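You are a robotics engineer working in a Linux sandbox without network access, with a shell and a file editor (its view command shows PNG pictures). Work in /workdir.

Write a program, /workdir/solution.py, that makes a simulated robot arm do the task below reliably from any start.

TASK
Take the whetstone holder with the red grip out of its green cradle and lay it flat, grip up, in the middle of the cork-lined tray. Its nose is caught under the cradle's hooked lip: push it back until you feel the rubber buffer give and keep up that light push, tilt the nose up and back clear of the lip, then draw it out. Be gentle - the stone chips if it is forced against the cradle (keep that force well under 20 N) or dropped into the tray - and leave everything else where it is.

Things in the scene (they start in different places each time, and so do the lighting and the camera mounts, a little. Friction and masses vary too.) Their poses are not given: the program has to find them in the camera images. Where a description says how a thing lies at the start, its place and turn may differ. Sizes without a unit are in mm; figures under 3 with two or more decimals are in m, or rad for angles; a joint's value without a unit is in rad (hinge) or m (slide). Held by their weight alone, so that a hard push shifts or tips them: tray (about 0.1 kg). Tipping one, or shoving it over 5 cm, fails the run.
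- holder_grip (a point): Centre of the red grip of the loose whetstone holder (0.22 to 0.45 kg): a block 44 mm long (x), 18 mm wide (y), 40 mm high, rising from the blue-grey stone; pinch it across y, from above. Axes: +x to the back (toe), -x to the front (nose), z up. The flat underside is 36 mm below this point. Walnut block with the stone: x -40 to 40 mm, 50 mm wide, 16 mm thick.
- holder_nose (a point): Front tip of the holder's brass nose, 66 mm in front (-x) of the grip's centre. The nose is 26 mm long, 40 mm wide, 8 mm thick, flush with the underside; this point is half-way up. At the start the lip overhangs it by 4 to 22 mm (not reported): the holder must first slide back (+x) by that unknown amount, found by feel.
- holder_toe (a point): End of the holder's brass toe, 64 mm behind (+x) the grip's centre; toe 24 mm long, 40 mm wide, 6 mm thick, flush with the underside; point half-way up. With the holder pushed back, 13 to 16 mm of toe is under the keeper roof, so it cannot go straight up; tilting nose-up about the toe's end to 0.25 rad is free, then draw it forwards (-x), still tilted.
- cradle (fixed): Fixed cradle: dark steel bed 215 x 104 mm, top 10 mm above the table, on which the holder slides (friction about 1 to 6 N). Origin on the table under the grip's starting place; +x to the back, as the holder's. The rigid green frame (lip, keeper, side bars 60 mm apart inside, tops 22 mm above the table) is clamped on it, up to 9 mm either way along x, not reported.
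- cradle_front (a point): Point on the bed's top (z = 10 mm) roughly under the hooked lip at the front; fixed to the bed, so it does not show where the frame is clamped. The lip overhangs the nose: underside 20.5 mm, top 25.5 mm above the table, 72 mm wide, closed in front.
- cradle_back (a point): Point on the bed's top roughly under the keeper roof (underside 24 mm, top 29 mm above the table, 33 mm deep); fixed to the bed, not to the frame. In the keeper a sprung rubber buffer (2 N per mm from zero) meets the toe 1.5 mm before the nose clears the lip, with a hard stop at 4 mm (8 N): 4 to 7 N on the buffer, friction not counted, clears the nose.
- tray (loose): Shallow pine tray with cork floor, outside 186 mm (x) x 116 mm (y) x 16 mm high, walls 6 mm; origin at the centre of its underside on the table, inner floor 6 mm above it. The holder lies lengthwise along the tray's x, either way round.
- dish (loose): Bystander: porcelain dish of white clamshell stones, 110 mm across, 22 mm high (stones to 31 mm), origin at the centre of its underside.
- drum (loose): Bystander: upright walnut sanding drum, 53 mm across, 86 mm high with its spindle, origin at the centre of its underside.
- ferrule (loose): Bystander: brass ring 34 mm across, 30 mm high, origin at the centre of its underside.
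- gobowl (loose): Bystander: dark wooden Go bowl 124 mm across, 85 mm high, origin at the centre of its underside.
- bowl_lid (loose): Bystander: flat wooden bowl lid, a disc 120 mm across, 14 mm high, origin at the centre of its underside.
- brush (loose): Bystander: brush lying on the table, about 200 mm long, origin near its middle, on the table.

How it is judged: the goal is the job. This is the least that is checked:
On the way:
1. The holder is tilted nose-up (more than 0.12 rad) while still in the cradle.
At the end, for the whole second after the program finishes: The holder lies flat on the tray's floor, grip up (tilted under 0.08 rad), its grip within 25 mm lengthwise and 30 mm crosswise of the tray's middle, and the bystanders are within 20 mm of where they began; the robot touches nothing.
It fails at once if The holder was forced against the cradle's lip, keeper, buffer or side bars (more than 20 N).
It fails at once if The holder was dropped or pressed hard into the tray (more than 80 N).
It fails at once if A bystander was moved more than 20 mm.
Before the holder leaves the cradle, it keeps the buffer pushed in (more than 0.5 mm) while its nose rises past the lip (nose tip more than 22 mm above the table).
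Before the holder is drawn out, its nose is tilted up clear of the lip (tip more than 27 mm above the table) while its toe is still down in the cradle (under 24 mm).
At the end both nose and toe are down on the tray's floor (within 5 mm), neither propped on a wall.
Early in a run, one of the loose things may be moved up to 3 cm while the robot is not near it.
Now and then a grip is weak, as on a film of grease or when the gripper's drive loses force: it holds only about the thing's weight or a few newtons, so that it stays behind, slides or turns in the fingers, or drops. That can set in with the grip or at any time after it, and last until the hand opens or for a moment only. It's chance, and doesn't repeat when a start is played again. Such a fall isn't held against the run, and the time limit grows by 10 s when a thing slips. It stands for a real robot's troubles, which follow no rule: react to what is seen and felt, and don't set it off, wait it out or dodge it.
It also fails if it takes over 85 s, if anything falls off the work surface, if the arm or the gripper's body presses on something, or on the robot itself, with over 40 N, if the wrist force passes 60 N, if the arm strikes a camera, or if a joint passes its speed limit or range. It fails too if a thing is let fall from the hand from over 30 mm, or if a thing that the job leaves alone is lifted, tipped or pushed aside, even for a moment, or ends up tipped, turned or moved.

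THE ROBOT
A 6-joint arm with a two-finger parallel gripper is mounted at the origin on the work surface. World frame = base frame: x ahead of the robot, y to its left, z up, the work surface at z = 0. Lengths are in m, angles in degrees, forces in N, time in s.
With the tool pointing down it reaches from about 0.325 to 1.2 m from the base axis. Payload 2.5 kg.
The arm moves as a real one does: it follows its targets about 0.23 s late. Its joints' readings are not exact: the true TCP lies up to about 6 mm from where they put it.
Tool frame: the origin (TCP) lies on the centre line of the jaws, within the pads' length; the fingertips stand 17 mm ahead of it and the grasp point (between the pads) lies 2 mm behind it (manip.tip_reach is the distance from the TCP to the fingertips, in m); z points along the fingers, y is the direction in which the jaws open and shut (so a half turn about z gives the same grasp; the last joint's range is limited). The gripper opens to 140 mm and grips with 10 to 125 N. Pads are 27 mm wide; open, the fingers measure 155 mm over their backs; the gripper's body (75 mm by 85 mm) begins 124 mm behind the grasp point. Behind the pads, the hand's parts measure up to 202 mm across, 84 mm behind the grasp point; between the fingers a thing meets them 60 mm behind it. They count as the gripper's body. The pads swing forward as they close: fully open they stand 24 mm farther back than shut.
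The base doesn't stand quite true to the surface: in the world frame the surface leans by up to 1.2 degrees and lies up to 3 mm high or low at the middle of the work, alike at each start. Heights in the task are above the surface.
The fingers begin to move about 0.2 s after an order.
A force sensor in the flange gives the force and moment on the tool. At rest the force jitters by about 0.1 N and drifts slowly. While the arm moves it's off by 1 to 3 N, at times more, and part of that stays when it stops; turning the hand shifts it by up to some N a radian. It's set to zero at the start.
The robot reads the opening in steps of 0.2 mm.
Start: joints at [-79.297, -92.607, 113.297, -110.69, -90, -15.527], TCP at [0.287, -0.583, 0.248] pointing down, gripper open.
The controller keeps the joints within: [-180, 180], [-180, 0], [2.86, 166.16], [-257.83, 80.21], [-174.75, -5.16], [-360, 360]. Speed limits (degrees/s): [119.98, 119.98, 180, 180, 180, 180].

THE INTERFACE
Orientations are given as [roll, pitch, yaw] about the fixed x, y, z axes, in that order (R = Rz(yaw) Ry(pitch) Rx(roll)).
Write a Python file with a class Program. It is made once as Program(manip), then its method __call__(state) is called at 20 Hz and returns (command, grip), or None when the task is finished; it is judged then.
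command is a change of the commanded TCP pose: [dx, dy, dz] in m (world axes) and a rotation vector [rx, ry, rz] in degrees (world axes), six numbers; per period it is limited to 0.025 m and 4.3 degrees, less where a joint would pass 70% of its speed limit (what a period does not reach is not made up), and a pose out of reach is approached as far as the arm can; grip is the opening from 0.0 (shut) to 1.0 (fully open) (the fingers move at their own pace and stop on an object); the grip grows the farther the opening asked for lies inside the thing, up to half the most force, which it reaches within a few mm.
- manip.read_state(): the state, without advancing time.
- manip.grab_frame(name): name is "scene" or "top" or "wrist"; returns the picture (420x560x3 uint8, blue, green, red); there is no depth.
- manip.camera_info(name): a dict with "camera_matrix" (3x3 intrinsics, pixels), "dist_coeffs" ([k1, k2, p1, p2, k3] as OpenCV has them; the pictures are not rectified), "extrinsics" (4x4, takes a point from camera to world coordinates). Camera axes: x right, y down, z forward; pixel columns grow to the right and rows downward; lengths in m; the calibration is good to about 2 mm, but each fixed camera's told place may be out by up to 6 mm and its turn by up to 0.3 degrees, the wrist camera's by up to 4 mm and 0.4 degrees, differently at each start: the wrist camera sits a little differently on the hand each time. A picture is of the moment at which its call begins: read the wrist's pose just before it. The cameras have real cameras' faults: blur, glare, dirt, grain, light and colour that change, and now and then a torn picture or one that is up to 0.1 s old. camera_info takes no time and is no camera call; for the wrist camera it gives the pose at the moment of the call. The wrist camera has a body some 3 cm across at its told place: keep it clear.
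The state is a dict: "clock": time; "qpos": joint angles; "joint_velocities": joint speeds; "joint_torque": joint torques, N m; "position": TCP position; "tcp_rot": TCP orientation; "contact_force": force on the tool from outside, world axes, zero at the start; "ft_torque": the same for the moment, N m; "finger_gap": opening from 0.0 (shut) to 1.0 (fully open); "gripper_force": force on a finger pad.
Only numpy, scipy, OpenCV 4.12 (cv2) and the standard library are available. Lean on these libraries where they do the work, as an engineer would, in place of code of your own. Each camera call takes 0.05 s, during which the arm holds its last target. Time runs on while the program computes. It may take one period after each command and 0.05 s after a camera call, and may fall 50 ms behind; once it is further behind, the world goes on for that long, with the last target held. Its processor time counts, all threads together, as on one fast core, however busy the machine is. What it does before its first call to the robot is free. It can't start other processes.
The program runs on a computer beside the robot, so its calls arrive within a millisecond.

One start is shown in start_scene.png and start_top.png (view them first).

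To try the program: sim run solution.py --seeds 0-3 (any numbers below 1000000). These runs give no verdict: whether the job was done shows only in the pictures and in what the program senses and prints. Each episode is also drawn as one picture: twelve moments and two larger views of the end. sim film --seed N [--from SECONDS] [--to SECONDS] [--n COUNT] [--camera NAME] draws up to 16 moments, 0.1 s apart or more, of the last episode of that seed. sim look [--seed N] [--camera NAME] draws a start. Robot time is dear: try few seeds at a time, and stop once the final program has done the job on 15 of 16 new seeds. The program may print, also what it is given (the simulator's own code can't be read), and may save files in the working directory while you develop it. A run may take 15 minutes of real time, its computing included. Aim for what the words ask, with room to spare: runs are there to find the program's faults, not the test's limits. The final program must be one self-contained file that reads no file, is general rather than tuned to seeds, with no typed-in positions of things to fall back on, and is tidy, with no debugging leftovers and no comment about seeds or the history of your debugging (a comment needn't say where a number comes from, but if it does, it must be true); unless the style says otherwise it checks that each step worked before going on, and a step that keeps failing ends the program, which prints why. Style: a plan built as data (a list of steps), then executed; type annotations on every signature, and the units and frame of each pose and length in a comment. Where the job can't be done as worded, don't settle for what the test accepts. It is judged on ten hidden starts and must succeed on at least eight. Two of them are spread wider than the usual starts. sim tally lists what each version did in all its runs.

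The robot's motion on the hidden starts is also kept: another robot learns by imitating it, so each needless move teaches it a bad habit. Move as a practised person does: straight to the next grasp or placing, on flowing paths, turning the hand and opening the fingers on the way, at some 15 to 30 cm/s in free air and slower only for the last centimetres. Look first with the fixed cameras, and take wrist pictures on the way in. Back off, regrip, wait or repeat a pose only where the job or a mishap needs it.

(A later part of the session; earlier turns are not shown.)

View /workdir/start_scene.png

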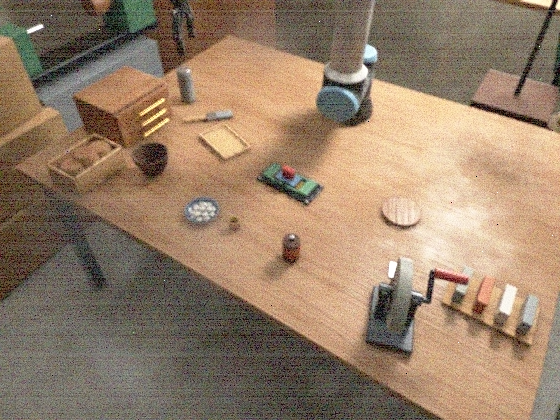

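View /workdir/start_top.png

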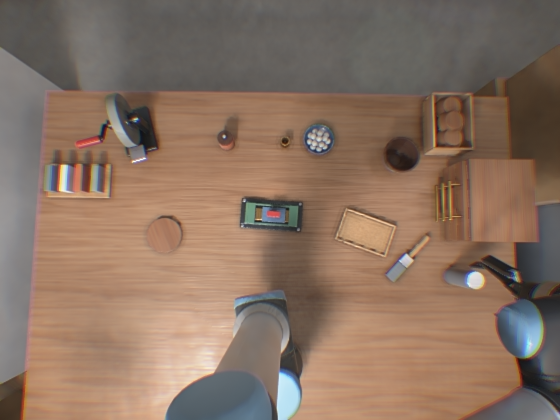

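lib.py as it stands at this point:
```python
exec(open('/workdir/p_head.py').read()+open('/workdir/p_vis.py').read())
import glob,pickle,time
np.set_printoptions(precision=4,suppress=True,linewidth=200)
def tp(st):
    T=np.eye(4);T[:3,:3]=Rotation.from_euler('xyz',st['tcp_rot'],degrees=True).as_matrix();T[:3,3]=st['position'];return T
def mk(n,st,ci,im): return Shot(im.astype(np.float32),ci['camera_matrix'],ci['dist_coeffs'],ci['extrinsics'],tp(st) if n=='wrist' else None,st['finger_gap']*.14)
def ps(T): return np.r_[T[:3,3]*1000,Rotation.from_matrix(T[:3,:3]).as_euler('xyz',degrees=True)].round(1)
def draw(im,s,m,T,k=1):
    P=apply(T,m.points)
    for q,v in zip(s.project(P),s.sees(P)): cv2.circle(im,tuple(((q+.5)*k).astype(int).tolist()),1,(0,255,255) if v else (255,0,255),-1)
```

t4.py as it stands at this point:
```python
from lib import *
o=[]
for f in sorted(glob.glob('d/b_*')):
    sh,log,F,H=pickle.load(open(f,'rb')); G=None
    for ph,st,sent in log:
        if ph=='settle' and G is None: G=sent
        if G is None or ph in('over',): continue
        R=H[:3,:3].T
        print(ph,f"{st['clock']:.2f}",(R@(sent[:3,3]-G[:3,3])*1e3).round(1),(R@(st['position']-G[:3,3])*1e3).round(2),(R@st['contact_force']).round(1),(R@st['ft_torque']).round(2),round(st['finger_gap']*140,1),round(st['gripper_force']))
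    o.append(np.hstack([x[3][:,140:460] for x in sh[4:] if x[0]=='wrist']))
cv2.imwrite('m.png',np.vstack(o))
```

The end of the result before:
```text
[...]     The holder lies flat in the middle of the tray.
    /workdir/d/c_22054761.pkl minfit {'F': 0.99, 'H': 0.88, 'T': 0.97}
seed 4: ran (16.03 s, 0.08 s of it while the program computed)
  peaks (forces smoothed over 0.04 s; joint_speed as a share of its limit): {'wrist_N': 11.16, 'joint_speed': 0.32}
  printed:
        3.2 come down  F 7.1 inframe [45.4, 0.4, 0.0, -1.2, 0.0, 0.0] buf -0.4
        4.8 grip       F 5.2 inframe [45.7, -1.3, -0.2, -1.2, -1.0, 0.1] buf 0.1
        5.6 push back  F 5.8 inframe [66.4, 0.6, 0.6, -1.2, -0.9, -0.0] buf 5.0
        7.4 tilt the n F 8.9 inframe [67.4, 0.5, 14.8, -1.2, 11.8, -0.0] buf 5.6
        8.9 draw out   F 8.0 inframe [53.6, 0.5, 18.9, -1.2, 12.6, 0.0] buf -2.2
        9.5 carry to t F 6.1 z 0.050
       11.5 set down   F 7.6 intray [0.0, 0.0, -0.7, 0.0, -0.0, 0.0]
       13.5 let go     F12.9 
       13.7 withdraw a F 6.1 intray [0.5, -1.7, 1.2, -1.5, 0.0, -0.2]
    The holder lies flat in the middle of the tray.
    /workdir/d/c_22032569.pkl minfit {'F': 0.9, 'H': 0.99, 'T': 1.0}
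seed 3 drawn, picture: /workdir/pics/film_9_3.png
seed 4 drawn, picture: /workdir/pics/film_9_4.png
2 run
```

```bash
cd /workdir; cat > tk.py <<'E'
from lib import *
import sys
L=pickle.load(open(sys.argv[1],'rb')); a,b=float(sys.argv[2]),float(sys.argv[3]); F=L['frame']; R=F[:3,:3].T
for ph,st,sent,buf in L['ticks']:
    if a<=st['clock']<=b: print(ph[:6],f"{st['clock']:.2f}",(R@(sent[:3,3]-F[:3,3])*1e3).round(1),(R@(st['position']-F[:3,3])*1e3).round(1),(R@st['contact_force']).round(1),(R@st['ft_torque']).round(2),round(buf,1),round(st['finger_gap']*140,1),round(st['gripper_force']))
for i,ph,m,q,T in L['fits']:
    if a<=L['shots'][i][2]<=b: print(i,round(L['shots'][i][2],2),ph[:8],m,round(q,2),ps(between(F,T)), ps(between(L['shots'][i][3]['tool'],T)))
E
python3 tk.py d/c_22054761.pkl 4.9 9.4; python3 tk.py d/c_22032569.pkl 3 5;python3 tk.py d/c_22032569.pkl 11.4 14.5
```

View /workdir/pics/film_9_4.png

```text
come d 4.94 [48.2  0.3 40.8] [48.3  0.2 55. ] [-1.2  0.8 -1.6] [ 0.05 -0.    0.01] -0.0 50.0 0
grip 4.99 [48.2  0.3 40.2] [48.3  0.2 51.7] [-1.   0.9 -1.7] [0.05 0.   0.  ] 0.0 50.0 0
grip 5.04 [48.2  0.3 40. ] [48.2  0.2 48.8] [-1.1 -1.  -1.5] [0.04 0.01 0.01] 0.0 50.0 0
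grip 5.09 [48.2  0.3 40. ] [48.2  0.3 46.4] [-1.9 -0.8 -0.7] [ 0.05  0.02 -0.  ] 0.0 50.0 0
grip 5.14 [48.2  0.3 40. ] [48.2  0.3 44.5] [-1.1 -0.5 -0.8] [ 0.03 -0.    0.01] -0.0 50.0 0
grip 5.19 [48.2  0.3 40. ] [48.2  0.3 43. ] [-0.5 -0.4 -0.9] [ 0.06 -0.    0.  ] -0.0 50.0 0
grip 5.24 [48.2  0.3 40. ] [48.2  0.3 42. ] [-0.6 -0.6 -1. ] [ 0.05 -0.01 -0.  ] -0.0 44.4 0
grip 5.29 [48.2  0.3 40. ] [48.2  0.3 41.3] [-0.5 -0.6 -1.5] [ 0.04 -0.    0.01] -0.0 38.4 0
grip 5.34 [48.2  0.3 40. ] [48.2  0.3 40.8] [-0.7 -0.1 -1.2] [ 0.03 -0.01  0.01] -0.0 33.3 0
grip 5.39 [48.2  0.3 40. ] [48.2  0.3 40.5] [-1.  -0.2 -0.9] [ 0.04 -0.    0.01] -0.0 29.2 0
grip 5.44 [48.2  0.3 40. ] [48.2  0.3 40.3] [-1.  -0.5 -0.5] [0.06 0.01 0.02] 0.0 26.2 0
grip 5.49 [48.2  0.3 40. ] [48.2  0.3 40.2] [-1.2 -0.7 -1.1] [ 0.06 -0.02  0.03] -0.0 23.6 0
grip 5.54 [48.2  0.3 40. ] [48.2  0.3 40.1] [-1.3 -0.8 -1. ] [0.04 0.01 0.01] 0.0 21.6 0
grip 5.59 [48.2  0.3 40. ] [48.2  0.3 40. ] [-1.  -0.7 -0.7] [ 0.06 -0.01  0.01] -0.0 20.1 0
grip 5.64 [48.2  0.3 40. ] [48.2  0.3 40. ] [-1.4 -0.9 -1.1] [ 0.05 -0.01  0.01] -0.0 18.5 0
grip 5.74 [48.2  0.3 40. ] [48.2  0.1 40.1] [-0.8 -0.   3.7] [0.42 0.01 0.02] 0.0 16.8 34
push b 5.79 [48.2  0.4 40. ] [48.2 -0.  40.3] [-0.9  0.1  5. ] [ 0.39 -0.01  0.  ] -0.0 15.8 61
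push b 5.89 [48.2  0.7 40.2] [48.2 -0.  40.3] [-0.7  0.1  4.9] [ 0.43 -0.06  0.02] -0.2 15.8 61
push b 5.94 [48.2  1.4 40.7] [48.2  0.1 40.1] [-0.9 -1.7 -0.8] [-0.19 -0.02  0.  ] -0.0 17.5 16
push b 5.99 [48.3  2.1 41.1] [48.2  0.1 40.1] [-0.8 -1.5 -0.9] [-0.28 -0.02  0.02] -0.1 17.5 13
push b 6.04 [48.6  2.5 41.3] [48.2  0.3 40.1] [-1.  -1.3 -1.6] [-0.21 -0.01 -0.  ] -0.0 17.5 12
push b 6.09 [49.3  2.6 41.4] [48.2  0.6 40.2] [-0.7 -1.4 -1.6] [-0.19 -0.01  0.02] -0.0 17.5 12
push b 6.14 [50.6  2.6 41.4] [48.3  1.  40.4] [-0.9 -1.4 -1.9] [-0.18  0.01 -0.01] 0.0 17.5 12
push b 6.19 [52.4  2.6 41.4] [48.4  1.4 40.6] [-0.8 -1.9 -1. ] [-0.15  0.04  0.01] 0.1 17.5 12
push b 6.24 [54.6  2.6 41.4] [48.6  1.7 40.9] [-1.5 -0.7 -0.5] [-0.13  0.15  0.03] 0.4 17.5 12
push b 6.29 [56.9  2.6 41.4] [49.1  2.  41. ] [-1.9 -1.2 -0.8] [-0.06  0.29  0.01] 0.8 17.5 12
push b 6.34 [59.1  2.6 41.4] [49.9  2.2 41.1] [-2.2 -0.7 -1.3] [0.04 0.32 0.01] 0.9 17.5 12
push b 6.39 [61.   2.6 41.4] [51.1  2.3 41.2] [-1.8 -0.6 -1.4] [0.08 0.33 0.01] 0.9 17.5 12
push b 6.44 [62.3  2.6 41.4] [52.6  2.4 41.2] [-2.1 -0.3 -1. ] [0.1  0.33 0.01] 0.9 17.5 12
push b 6.49 [63.1  2.6 41.4] [54.3  2.5 41.3] [-2.3 -0.2 -1.2] [0.1  0.28 0.  ] 0.8 17.5 12
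push b 6.54 [63.5  2.6 41.4] [56.1  2.5 41.3] [-1.6  0.  -1.1] [0.11 0.27 0.02] 0.8 17.5 12
push b 6.59 [63.6  2.6 41.4] [57.8  2.6 41.3] [-1.4 -0.8 -0.4] [0.11 0.23 0.02] 0.7 17.5 12
push b 6.64 [63.6  2.6 41.4] [59.4  2.6 41.3] [-0.8 -0.3 -1. ] [0.1  0.21 0.01] 0.6 17.5 12
push b 6.69 [63.6  2.6 41.4] [60.6  2.6 41.3] [-1.   0.3 -1.3] [0.09 0.23 0.  ] 0.6 17.5 12
push b 6.74 [64.2  2.6 41.4] [61.5  2.6 41.3] [-1.6 -0.2 -1.1] [0.09 0.21 0.01] 0.6 17.5 12
push b 6.79 [64.8  2.6 41.4] [62.2  2.6 41.3] [-1.5 -0.2 -1.5] [0.11 0.23 0.01] 0.6 17.5 12
push b 6.84 [65.4  2.6 41.4] [62.7  2.6 41.3] [-1.9  0.4 -1.8] [0.12 0.24 0.  ] 0.7 17.5 12
push b 6.89 [65.9  2.6 41.4] [63.1  2.6 41.3] [-2.2 -0.1 -1.9] [0.11 0.27 0.01] 0.8 17.5 12
push b 6.94 [66.3  2.6 41.4] [63.5  2.6 41.3] [-2.   0.5 -1.6] [ 0.09  0.29 -0.01] 0.8 17.5 12
push b 6.99 [66.8  2.6 41.4] [64.   2.6 41.3] [-2.5 -0.3 -1.6] [0.1  0.26 0.01] 0.7 17.5 12
push b 7.04 [67.3  2.6 41.4] [64.5  2.6 41.3] [-3.   0.3 -1.3] [0.11 0.28 0.01] 0.8 17.5 12
push b 7.09 [67.8  2.6 41.4] [65.   2.6 41.3] [-2.9 -0.4 -0.9] [0.12 0.29 0.01] 0.8 17.5 12
push b 7.14 [68.2  2.6 41.4] [65.5  2.6 41.3] [-2.6  0.4 -1.4] [0.22 0.35 0.  ] 1.0 17.5 12
push b 7.19 [68.7  2.6 41.4] [66.   2.6 41.3] [-2.6  0.3 -0.9] [0.21 0.34 0.02] 0.9 17.5 12
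push b 7.24 [69.1  2.6 41.4] [66.5  2.6 41.3] [-2.7 -0.8 -1.1] [0.19 0.34 0.  ] 1.0 17.5 12
push b 7.29 [69.6  2.6 41.4] [66.9  2.6 41.3] [-3.1  0.7 -1.1] [ 0.22  0.34 -0.01] 1.0 17.5 12
push b 7.34 [70.1  2.6 41.4] [67.4  2.6 41.3] [-2.8  0.3 -0.6] [ 0.22  0.33 -0.01] 0.9 17.5 12
push b 7.39 [70.5  2.6 41.4] [67.9  2.6 41.3] [-2.5  0.7 -0.9] [0.25 0.35 0.01] 1.0 17.5 12
lay th 7.44 [70.5  2.6 41.4] [68.3  2.6 41.3] [-2.3  0.9 -1.2] [0.26 0.35 0.  ] 1.0 17.5 12
lay th 7.49 [70.5  2.6 41.4] [68.8  2.6 41.3] [-3.   0.5 -1.2] [ 0.25  0.34 -0.01] 1.0 17.5 12
lay th 7.54 [70.5  2.6 41.4] [69.3  2.6 41.3] [-2.4  0.  -1. ] [0.26 0.32 0.  ] 0.9 17.5 12
lay th 7.59 [70.5  2.6 41.4] [69.6  2.6 41.3] [-3.   0.2 -1. ] [ 0.23  0.34 -0.01] 1.0 17.5 12
lay th 7.64 [70.5  2.6 41.4] [69.9  2.6 41.3] [-2.7  0.4 -1.1] [0.26 0.33 0.02] 0.9 17.5 12
lay th 7.69 [70.5  2.6 41.4] [70.1  2.6 41.3] [-2.4  0.2 -1. ] [ 0.25  0.32 -0.01] 1.0 17.5 12
lay th 7.89 [70.5  2.6 41.4] [70.4  2.6 41.3] [-2.1  0.1 -1.1] [0.23 0.33 0.01] 0.9 17.5 12
lay th 7.94 [70.5  2.6 41.4] [70.4  2.6 41.3] [-2.6  0.3 -0.7] [0.25 0.34 0.  ] 1.0 17.5 12
lay th 7.99 [70.5  2.6 41.4] [70.4  2.6 41.3] [-2.3 -0.2 -0.9] [0.26 0.34 0.02] 1.0 17.5 12
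lay th 8.04 [70.5  2.6 41.4] [70.5  2.6 41.3] [-2.2 -0.1 -0.6] [0.24 0.35 0.02] 1.0 17.5 12
lay th 8.09 [70.5  2.6 41.3] [70.5  2.6 41.3] [-2.5 -0.1 -0.7] [0.25 0.35 0.01] 1.0 17.5 12
lay th 8.14 [70.5  2.6 41.3] [70.5  2.6 41.3] [-2.3 -0.  -0.5] [0.25 0.33 0.02] 0.9 17.5 12
lay th 8.19 [70.5  2.6 41.2] [70.5  2.6 41.3] [-2.9  0.1 -0.7] [ 0.28  0.35 -0.  ] 1.0 17.5 12
lay th 8.24 [70.5  2.6 41. ] [70.5  2.6 41.3] [-2.4  0.3 -0.6] [0.34 0.31 0.01] 0.9 17.5 12
lay th 8.29 [70.5  2.6 40.8] [70.5  2.6 41.3] [-2.   0.4 -0.1] [ 0.41  0.22 -0.  ] 0.6 17.5 12
lay th 8.34 [70.5  2.6 40.5] [70.5  2.6 41.3] [-1.9  0.5  0.1] [0.43 0.11 0.02] 0.3 17.5 12
lay th 8.39 [70.5  2.6 40.1] [70.5  2.6 41.2] [-2.   0.6  0.4] [0.43 0.04 0.02] 0.1 17.5 12
lay th 8.44 [70.5  2.6 39.8] [70.5  2.6 41.1] [-1.2  0.4  0.3] [ 0.44  0.01 -0.01] 0.0 17.5 12
lay th 8.49 [70.5  2.6 39.4] [70.5  2.6 40.9] [-1.4  0.9 -0.3] [ 0.45 -0.    0.  ] 0.0 17.5 12
lay th 8.54 [70.5  2.6 39. ] [70.5  2.6 40.7] [-1.6  0.8 -0. ] [ 0.41 -0.01  0.01] -0.0 17.5 12
lay th 8.59 [70.5  2.6 38.6] [70.5  2.6 40.5] [-1.1  0.2 -0.4] [ 0.4  -0.01  0.02] -0.0 17.5 12
lay th 8.64 [70.5  2.6 38.2] [70.5  2.6 40.2] [-0.8  0.8 -0.1] [ 0.4  -0.    0.02] 0.0 17.5 12
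lay th 8.69 [70.5  2.6 38. ] [70.5  2.6 39.8] [-0.7  0.4  0.1] [ 0.37 -0.01 -0.01] 0.0 17.5 12
lay th 8.74 [70.5  2.6 37.7] [70.5  2.6 39.5] [-0.2  0.5  0. ] [ 0.34 -0.01 -0.01] -0.0 17.5 12
lay th 8.79 [70.5  2.6 37.6] [70.5  2.6 39.2] [-0.4  0.3  0.3] [ 0.31 -0.01  0.01] 0.0 17.5 12
lay th 8.84 [70.5  2.6 37.4] [70.5  2.6 38.8] [-0.5  0.7 -0.1] [ 0.3  -0.02  0.01] -0.0 17.5 13
lay th 8.89 [70.5  2.6 37.4] [70.5  2.6 38.5] [-0.5  0.  -0.1] [ 0.27 -0.01  0.01] -0.0 17.5 13
lay th 8.94 [70.5  2.6 37.4] [70.5  2.6 38.2] [-0.5  0.   0.2] [ 0.25 -0.03  0.01] -0.1 17.5 13
lay th 8.99 [70.5  2.6 37.4] [70.5  2.6 38. ] [-0.5 -0.3  0.2] [ 0.24 -0.01  0.02] -0.0 17.5 13
open t 9.04 [70.5  2.6 37.4] [70.5  2.6 37.8] [-0.4  0.   0.3] [ 0.23 -0.02  0.02] -0.0 17.5 13
open t 9.09 [70.5  2.6 37.4] [70.5  2.6 37.7] [-0.6  0.3  0.2] [ 0.23 -0.01  0.02] -0.0 17.5 13
open t 9.14 [70.5  2.6 37.4] [70.5  2.6 37.6] [-0.9  0.2  0.1] [ 0.26 -0.01  0.02] -0.0 17.5 13
open t 9.19 [70.5  2.6 37.4] [70.5  2.6 37.5] [-0.9  0.3  0.3] [ 0.25 -0.01  0.01] -0.0 17.5 13
open t 9.24 [70.5  2.6 37.4] [70.5  2.6 37.5] [-0.8  0.5  0.3] [ 0.25 -0.01  0.01] -0.0 17.5 13
find t 9.29 [70.5  2.6 37.4] [70.5  2.6 37.4] [-0.8  0.2 -0.8] [ 0.04 -0.01  0.  ] -0.0 27.5 0
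find t 9.34 [70.5  2.6 37.4] [70.5  2.6 37.4] [-0.7  0.4 -1. ] [ 0.05 -0.02 -0.02] -0.0 39.9 0
find t 9.39 [70.5  2.6 37.4] [70.5  2.6 37.4] [-0.7  0.2 -1.2] [0.06 0.01 0.01] 0.0 49.3 0
7 5.79 grip H 1.0 [48.2 -2.3 -0.2 -1.3 -0.5 -0.1] [   0.1   -1.3   40.5 -180.     0.5 -180. ]
8 7.69 lay the  H 0.92 [64.   0.1 -0.1 -1.3 -0.6 -0.1] [   6.    -1.6   41.4  180.     0.6 -179.9]
9 7.74 lay the  H 0.92 [64.   0.1 -0.2 -1.3 -0.4 -0.2] [   6.2   -1.6   41.5  180.     0.5 -179.8]
10 7.79 lay the  H 0.92 [63.9  0.1 -0.1 -1.3 -0.3 -0.1] [   6.4   -1.6   41.5  180.     0.4 -179.9]
10 7.79 lay the  H 0.97 [63.9 -0.2 -0.1 -2.5 -0.3 -0.2] [   6.4   -1.9   41.5  178.8    0.3 -179.8]
fly to 3.03 [ 20.1   1.7 135.3] [-54.9  -7.2 146.3] [ 3.6  2.6 -1.5] [ 0.06 -0.13  0.01] -0.4 50.0 0
fly to 3.08 [ 31.    2.7 133.7] [-41.1  -5.8 144.4] [ 3.9  2.3 -1.4] [ 0.07 -0.14 -0.01] -0.4 50.0 0
fly to 3.13 [ 40.    3.6 132.4] [-27.5  -4.5 142.4] [5.7 3.2 1.5] [ 0.06 -0.15 -0.01] -0.4 50.0 0
come d 3.18 [ 46.8   4.3 131.4] [-14.1  -3.1 140.5] [ 4.7 -0.2  1.6] [ 0.03 -0.17 -0.  ] -0.5 50.0 0
come d 3.23 [ 51.6   4.8 130.5] [ -1.4  -1.8 138.7] [ 5.   1.1 -1.2] [ 0.05 -0.22 -0.01] -0.6 50.0 0
come d 3.28 [ 54.4   5.  129.5] [ 10.4  -0.5 137. ] [5.9 1.5 0.6] [ 0.08 -0.27 -0.03] -0.7 50.0 0
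come d 3.33 [ 55.7   5.2 128.2] [ 21.    0.7 135.4] [ 5.   0.7 -0.2] [ 0.08 -0.26 -0.01] -0.7 50.0 0
come d 3.38 [ 56.1   5.2 126.4] [ 30.    1.8 134. ] [7.1 0.7 0. ] [ 0.06 -0.3  -0.01] -0.8 50.0 0
come d 3.43 [ 56.1   5.2 124. ] [ 37.4   2.7 132.7] [ 5.4 -0.3 -0.2] [ 0.06 -0.31 -0.02] -0.9 50.0 0
come d 3.48 [ 56.1   5.2 121. ] [ 43.1   3.4 131.4] [ 6.6  1.7 -0.5] [ 0.05 -0.3  -0.02] -0.8 50.0 0
come d 3.53 [ 56.1   5.2 117.6] [ 47.3   4.  130. ] [5.7 2.4 0.8] [ 0.06 -0.27 -0.  ] -0.8 50.0 0
come d 3.58 [ 56.1   5.2 113.7] [ 50.3   4.3 128.4] [5.6 1.8 1. ] [ 0.06 -0.25 -0.03] -0.7 50.0 0
come d 3.63 [ 56.    5.2 109.6] [ 52.3   4.6 126.4] [ 6.   1.6 -0.2] [ 0.05 -0.24 -0.04] -0.7 50.0 0
come d 3.73 [ 55.5   5.  105.5] [ 54.5   4.9 121.4] [4.8 1.4 1. ] [ 0.05 -0.19 -0.01] -0.5 50.0 0
come d 3.78 [ 54.5   4.6 101.4] [ 55.    5.  118.9] [5.5 2.1 0.5] [ 0.06 -0.2  -0.01] -0.6 50.0 0
come d 3.83 [52.8  4.  97.3] [ 55.4   5.  116.4] [4.9 2.  1.1] [ 0.07 -0.19 -0.01] -0.5 50.0 0
come d 3.93 [50.7  3.3 93.2] [ 55.3   4.9 110.3] [4.4 1.7 0.2] [ 0.06 -0.16 -0.  ] -0.4 50.0 0
come d 3.98 [48.7  2.5 89.1] [ 55.    4.8 107.5] [4.3 1.8 0.4] [ 0.07 -0.18 -0.01] -0.5 50.0 0
come d 4.03 [47.   1.9 85. ] [ 54.5   4.6 104.6] [ 4.7  2.  -0.5] [ 0.06 -0.21 -0.02] -0.6 50.0 0
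come d 4.13 [46.   1.5 80.9] [52.4  3.7 98.2] [ 3.8  1.2 -0.6] [ 0.06 -0.17 -0.02] -0.5 50.0 0
come d 4.18 [45.5  1.3 76.8] [51.3  3.4 95.3] [2.9 1.8 0.3] [ 0.1  -0.12 -0.02] -0.3 50.0 0
come d 4.23 [45.5  1.2 72.7] [50.1  2.9 92.4] [ 4.4  1.1 -0.1] [ 0.09 -0.16 -0.01] -0.4 50.0 0
come d 4.28 [45.4  1.2 68.6] [49.   2.5 89.2] [ 4.2  1.6 -1.6] [ 0.1  -0.13  0.  ] -0.4 50.0 0
come d 4.33 [45.4  1.2 64.6] [48.   2.1 85.8] [ 4.8  1.8 -0.6] [ 0.1  -0.12 -0.01] -0.3 50.0 0
come d 4.38 [45.4  1.2 60.5] [47.2  1.8 82.2] [ 4.2  2.6 -0.3] [ 0.13 -0.12 -0.01] -0.3 50.0 0
come d 4.43 [45.4  1.2 56.4] [46.7  1.6 78.4] [4.2 1.  0.2] [ 0.09 -0.16 -0.  ] -0.4 50.0 0
come d 4.48 [45.4  1.2 52.5] [46.3  1.4 74.5] [ 3.9  2.3 -1.1] [ 0.09 -0.12 -0.01] -0.3 50.0 0
come d 4.53 [45.4  1.2 49. ] [46.   1.3 70.5] [ 4.9  1.9 -0.8] [ 0.12 -0.13 -0.02] -0.4 50.0 0
come d 4.58 [45.4  1.2 46.1] [45.8  1.2 66.6] [ 5.4  2.7 -0.7] [ 0.09 -0.15 -0.02] -0.4 50.0 0
come d 4.63 [45.4  1.2 43.7] [45.7  1.2 62.6] [ 4.9  1.  -0.1] [ 0.09 -0.12 -0.02] -0.3 50.0 0
come d 4.68 [45.4  1.3 42. ] [45.6  1.2 58.7] [ 4.3  0.9 -1.3] [ 0.1  -0.14 -0.01] -0.4 50.0 0
come d 4.73 [45.4  1.3 40.9] [45.5  1.2 55.1] [4.7 1.1 0.7] [ 0.11 -0.14 -0.01] -0.4 50.0 0
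grip 4.78 [45.4  1.3 40.3] [45.5  1.2 51.8] [3.5 1.5 1.1] [ 0.1  -0.13 -0.  ] -0.4 50.0 0
grip 4.83 [45.4  1.3 40. ] [45.4  1.2 48.9] [5.2 1.6 0.9] [ 0.12 -0.15 -0.02] -0.4 50.0 0
grip 4.88 [45.4  1.3 40. ] [45.4  1.3 46.4] [ 4.8  2.  -0.1] [ 0.12 -0.16 -0.  ] -0.4 50.0 0
grip 4.93 [45.4  1.3 40. ] [45.4  1.3 44.5] [4.9 2.6 0.5] [ 0.15 -0.16 -0.01] -0.5 50.0 0
grip 4.98 [45.4  1.3 40. ] [45.4  1.3 43.1] [ 4.3  2.5 -0.1] [ 0.13 -0.14 -0.01] -0.4 50.0 0
3 3.63 come dow F 0.99 [ 0.1  0.  -0.  -0.1  0.  -0. ] [ 52.1  -5.1 126.5 179.9   0.  179.6]
3 3.63 come dow H 1.0 [45.4  0.5  0.  -1.3  0.   0.1] [  6.8  -4.3 126.4 178.7   0.  179.5]
4 3.83 come dow F 0.9 [-0.  0.  0.  0. -0. -0.] [ 55.2  -5.7 116.4 180.    0.  179.4]
4 3.83 come dow H 0.99 [45.6  0.4  0.1 -1.2  0.  -0.4] [  9.7  -4.8 116.3 178.8   0.  179.7]
5 4.03 come dow F 0.96 [-0.1 -0.1 -0.5  0.1  0.   0. ] [  54.5   -5.   105.2 -179.8    0.   179.4]
5 4.03 come dow H 1.0 [45.3  0.4 -0.5 -1.2  0.   0. ] [  9.1  -4.  105.2 178.9   0.  179.4]
carry  11.43 [-187.  -253.5   80.6] [-146.9 -210.5   80.7] [ 1.8  0.7 -3.8] [-0.03 -0.07 -0.01] 0.3 16.0 61
set do 11.48 [-189.7 -256.5   80.5] [-155.4 -219.8   80.7] [ 2.8 -0.7 -5.3] [-0.06 -0.03 -0.01] 0.4 16.0 61
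set do 11.53 [-191.1 -258.1   80.3] [-163.2 -228.3   80.6] [ 2.3  0.1 -3.8] [-0.13  0.01 -0.02] 0.5 16.0 61
set do 11.58 [-191.7 -258.8   79.6] [-170.1 -235.8   80.6] [ 0.3 -0.3 -3.8] [-0.12  0.06 -0.01] 0.6 16.0 61
set do 11.63 [-191.8 -258.9   78.4] [-176.  -242.    80.6] [ 0.3 -1.3 -4.2] [-0.16  0.04 -0.03] 0.5 16.0 61
set do 11.68 [-191.8 -258.9   76.6] [-180.6 -247.    80.5] [ 0.2 -1.  -2.5] [-0.13  0.08  0.  ] 0.7 16.0 61
set do 11.73 [-191.8 -258.9   74.3] [-184.2 -250.7   80.2] [ 1.4 -0.5 -3. ] [-0.14  0.04 -0.01] 0.6 16.0 61
set do 11.78 [-191.8 -258.9   71.5] [-186.7 -253.4   79.7] [ 0.7 -0.6 -2.4] [-0.08  0.   -0.02] 0.5 16.0 61
set do 11.83 [-191.8 -258.9   68.6] [-188.4 -255.2   78.9] [ 0.2 -0.  -2.4] [-0.05 -0.01 -0.02] 0.4 16.0 61
set do 11.88 [-191.8 -258.9   65.6] [-189.6 -256.5   77.6] [ 0.2  0.9 -1.3] [-0.02 -0.03 -0.  ] 0.4 16.0 61
set do 11.98 [-191.5 -259.2   63. ] [-190.9 -257.8   74.1] [ 1.4 -0.5 -2.1] [-0.02 -0.08 -0.01] 0.2 16.0 61
set do 12.03 [-190.9 -260.    61.1] [-191.2 -258.1   72.2] [ 0.6 -0.7 -2.3] [ 0.01 -0.1  -0.01] 0.2 16.0 61
set do 12.08 [-189.8 -261.1   59.8] [-191.4 -258.3   70.4] [ 1.1 -1.  -2.6] [ 0.01 -0.06 -0.01] 0.3 16.0 61
set do 12.13 [-188.5 -262.5   59.2] [-191.5 -258.6   68.3] [ 1.3  0.3 -1.9] [ 0.05 -0.09 -0.02] 0.2 16.0 61
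set do 12.23 [-187.3 -263.9   59. ] [-191.  -259.3   64.3] [ 1.6  0.4 -3.3] [ 0.04 -0.1  -0.02] 0.2 16.0 61
set do 12.28 [-186.2 -265.    58.5] [-190.6 -259.8   62.8] [ 0.8 -0.1 -2.6] [ 0.02 -0.05 -0.  ] 0.3 16.0 61
set do 12.33 [-185.5 -265.7   57.6] [-190.1 -260.4   61.6] [ 1.2  0.3 -1.4] [ 0.06 -0.07 -0.01] 0.3 16.0 61
set do 12.38 [-185.2 -266.    55.9] [-189.4 -261.2   60.7] [ 0.8  0.1 -0.7] [ 0.08 -0.11 -0.01] 0.1 16.0 61
set do 12.43 [-185.1 -266.1   53.7] [-188.5 -262.2   59.9] [ 0.2  0.4 -2.6] [ 0.02 -0.06 -0.02] 0.3 16.0 61
set do 12.48 [-185.  -266.    51.3] [-187.7 -263.1   59.2] [ 1.2  0.4 -3. ] [-0.   -0.09  0.  ] 0.2 16.0 61
set do 12.53 [-185.  -266.    48.9] [-186.9 -264.    58.3] [ 0.6 -0.4 -2.3] [ 0.   -0.12 -0.  ] 0.1 16.0 61
set do 12.58 [-185.  -266.    46.8] [-186.4 -264.6   57. ] [ 1.3  0.2 -2.6] [ 0.01 -0.11  0.  ] 0.1 16.0 61
set do 12.63 [-185.  -266.    45.2] [-185.9 -265.    55.5] [ 1.6 -0.1 -1.3] [ 0.03 -0.1  -0.02] 0.2 16.0 61
set do 12.68 [-185.  -266.    44.1] [-185.6 -265.3   53.7] [ 1.6 -1.  -2.3] [ 0.   -0.09 -0.  ] 0.2 16.0 61
set do 12.73 [-185.  -266.    43.5] [-185.4 -265.5   51.7] [ 1.2 -0.2 -2.6] [-0.01 -0.09 -0.  ] 0.2 16.0 61
set do 12.78 [-185.  -266.    43.2] [-185.2 -265.6   49.8] [ 0.7 -0.4 -2. ] [ 0.02 -0.07  0.  ] 0.2 16.0 61
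set do 12.83 [-185.  -266.    42.9] [-185.1 -265.6   48.1] [ 1.3 -0.8 -3.3] [ 0.01 -0.09 -0.01] 0.2 16.0 61
set do 12.88 [-185.  -266.    42.6] [-185.1 -265.7   46.6] [ 1.8  0.2 -3.1] [ 0.04 -0.08 -0.  ] 0.2 16.0 61
set do 12.93 [-185.  -266.    42.2] [-185.  -265.7   45.5] [ 0.6  0.8 -1.9] [ 0.05 -0.07  0.01] 0.2 16.0 61
set do 12.98 [-185.  -266.    41.8] [-185.  -265.7   44.6] [ 1.2 -0.2 -1.5] [ 0.02 -0.1  -0.01] 0.2 16.0 61
set do 13.03 [-185.  -266.    41.4] [-185.  -265.7   43.9] [ 1.3  0.3 -2.2] [ 0.04 -0.09 -0.02] 0.2 16.0 61
set do 13.08 [-185. -266.   41.] [-185.  -265.8   43.3] [ 1.5  0.7 -2.2] [ 0.05 -0.09 -0.02] 0.2 16.0 61
set do 13.13 [-185.  -266.    40.6] [-185.  -265.8   42.8] [ 1.   0.3 -2.3] [ 0.04 -0.1  -0.02] 0.2 16.0 61
set do 13.18 [-185.  -266.    40.2] [-185.  -265.8   42.3] [ 1.5 -0.1 -1.8] [ 0.06 -0.11 -0.02] 0.1 16.0 61
set do 13.23 [-185.  -266.    39.8] [-185.  -265.8   41.9] [ 1.7  0.4 -1.7] [ 0.04 -0.1  -0.02] 0.2 16.0 61
set do 13.28 [-185.  -266.    39.4] [-185.  -265.8   41.5] [ 2.2  0.4 -1.3] [ 0.03 -0.11 -0.03] 0.1 16.0 61
set do 13.33 [-185. -266.   39.] [-185.  -265.8   41.1] [ 1.7  0.8 -1.6] [ 0.04 -0.11 -0.01] 0.2 16.0 61
set do 13.38 [-185.  -266.    38.6] [-185.  -265.8   40.6] [ 1.9  0.8 -1.7] [ 0.03 -0.11 -0.01] 0.1 16.0 61
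set do 13.43 [-185.  -266.    38.2] [-185.  -265.8   40.2] [ 2.4  0.8 -1.9] [ 0.1  -0.14 -0.02] 0.1 16.0 61
let go 13.48 [-185.  -266.    40.2] [-185. -266.   40.] [1.4 2.5 6.2] [ 0.58 -0.09  0.  ] 0.2 16.0 62
let go 13.53 [-185.  -266.    40.2] [-185.  -266.3   40. ] [ 1.   3.7 10.2] [ 0.94 -0.07  0.01] 0.2 16.0 62
let go 13.58 [-185.  -266.    40.2] [-185.  -266.5   39.9] [ 1.7  3.6 11.8] [ 0.97 -0.14  0.01] 0.1 16.0 63
let go 13.63 [-185.  -266.    40.2] [-185.  -266.5   40. ] [1.6 1.1 6.5] [ 0.19 -0.2  -0.01] -0.1 16.0 62
let go 13.68 [-185.  -266.    40.2] [-185.  -266.5   40. ] [ 2.1 -0.4  2.4] [-0.41 -0.21 -0.01] -0.1 16.0 62
withdr 13.73 [-185.  -266.    40.4] [-185.  -266.1   39.9] [ 1.5  0.2 -0.1] [ 0.05 -0.09 -0.  ] 0.2 26.0 0
withdr 13.78 [-185.  -266.    41.3] [-185. -266.   40.] [1.5 0.2 0.2] [ 0.04 -0.08 -0.02] 0.2 38.4 0
withdr 13.83 [-185.  -266.    43.6] [-185. -266.   40.] [ 1.7 -0.1  0.2] [ 0.01 -0.09 -0.02] 0.2 49.0 0
withdr 13.88 [-185.  -266.    47.8] [-185.  -266.    40.2] [1.6 0.1 0.2] [ 0.02 -0.06 -0.01] 0.3 50.0 0
withdr 13.93 [-185.  -266.    53.9] [-185.  -265.9   40.4] [ 1.7  0.  -0.1] [ 0.02 -0.07 -0.  ] 0.3 50.0 0
withdr 13.98 [-185.  -266.    61.7] [-185.  -265.9   41.2] [1.6 0.2 0.1] [ 0.02 -0.09 -0.03] 0.2 50.0 0
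withdr 14.03 [-185.  -266.    70.6] [-185.  -265.8   42.8] [0.9 0.2 0.1] [ 0.03 -0.05 -0.01] 0.3 50.0 0
withdr 14.08 [-185.  -266.    79.9] [-185.  -265.8   45.5] [ 2.4 -0.4 -1. ] [ 0.04 -0.08 -0.01] 0.2 50.0 0
withdr 14.13 [-185.  -266.    88.8] [-185.  -265.8   49.6] [ 2.5  0.4 -0.6] [ 0.04 -0.07 -0.02] 0.3 50.0 0
withdr 14.18 [-184.9 -266.    96.6] [-185.  -265.8   55. ] [ 1.5 -0.1 -0.7] [ 0.02 -0.1  -0.01] 0.2 50.0 0
withdr 14.23 [-184.9 -266.   102.7] [-185.  -265.9   61.5] [ 0.6  0.8 -0.1] [ 0.06 -0.06 -0.  ] 0.3 50.0 0
withdr 14.28 [-184.9 -266.   106.8] [-185.  -266.1   68.8] [-0.2  0.3 -1.3] [ 0.01 -0.05 -0.01] 0.3 50.0 0
withdr 14.33 [-184.9 -266.   109.2] [-185.  -266.2   76.5] [ 0.   1.  -0.9] [ 0.01 -0.07 -0.01] 0.2 50.0 0
withdr 14.38 [-184.9 -266.   110.1] [-185.  -266.4   83.9] [0.8 0.7 1.1] [ 0.06 -0.06 -0.01] 0.3 50.0 0
withdr 14.43 [-184.9 -266.   110.2] [-185.  -266.5   90.6] [ 0.5 -1.   1.5] [ 0.02 -0.06 -0.02] 0.3 50.0 0
withdr 14.48 [-184.9 -266.   110.2] [-185.  -266.5   96.3] [ 1.2 -0.6  2.1] [ 0.02 -0.1  -0.02] 0.2 50.0 0
10 11.88 set down H 1.0 [-188.7 -256.9   36.3    0.1   -0.3   44.9] [  -1.    -1.    41.3 -180.     1.3  179.7]
10 11.88 set down T 1.0 [-184.7 -267.4   -0.5    0.    -0.    44.2] [   2.9  -11.3   78.2 -180.     1.  -179.6]
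11 12.13 set down T 1.0 [-184.5 -267.3    0.2    0.    -0.    43.7] [   0.1  -11.2   68.2 -180.     1.  -178.8]
```

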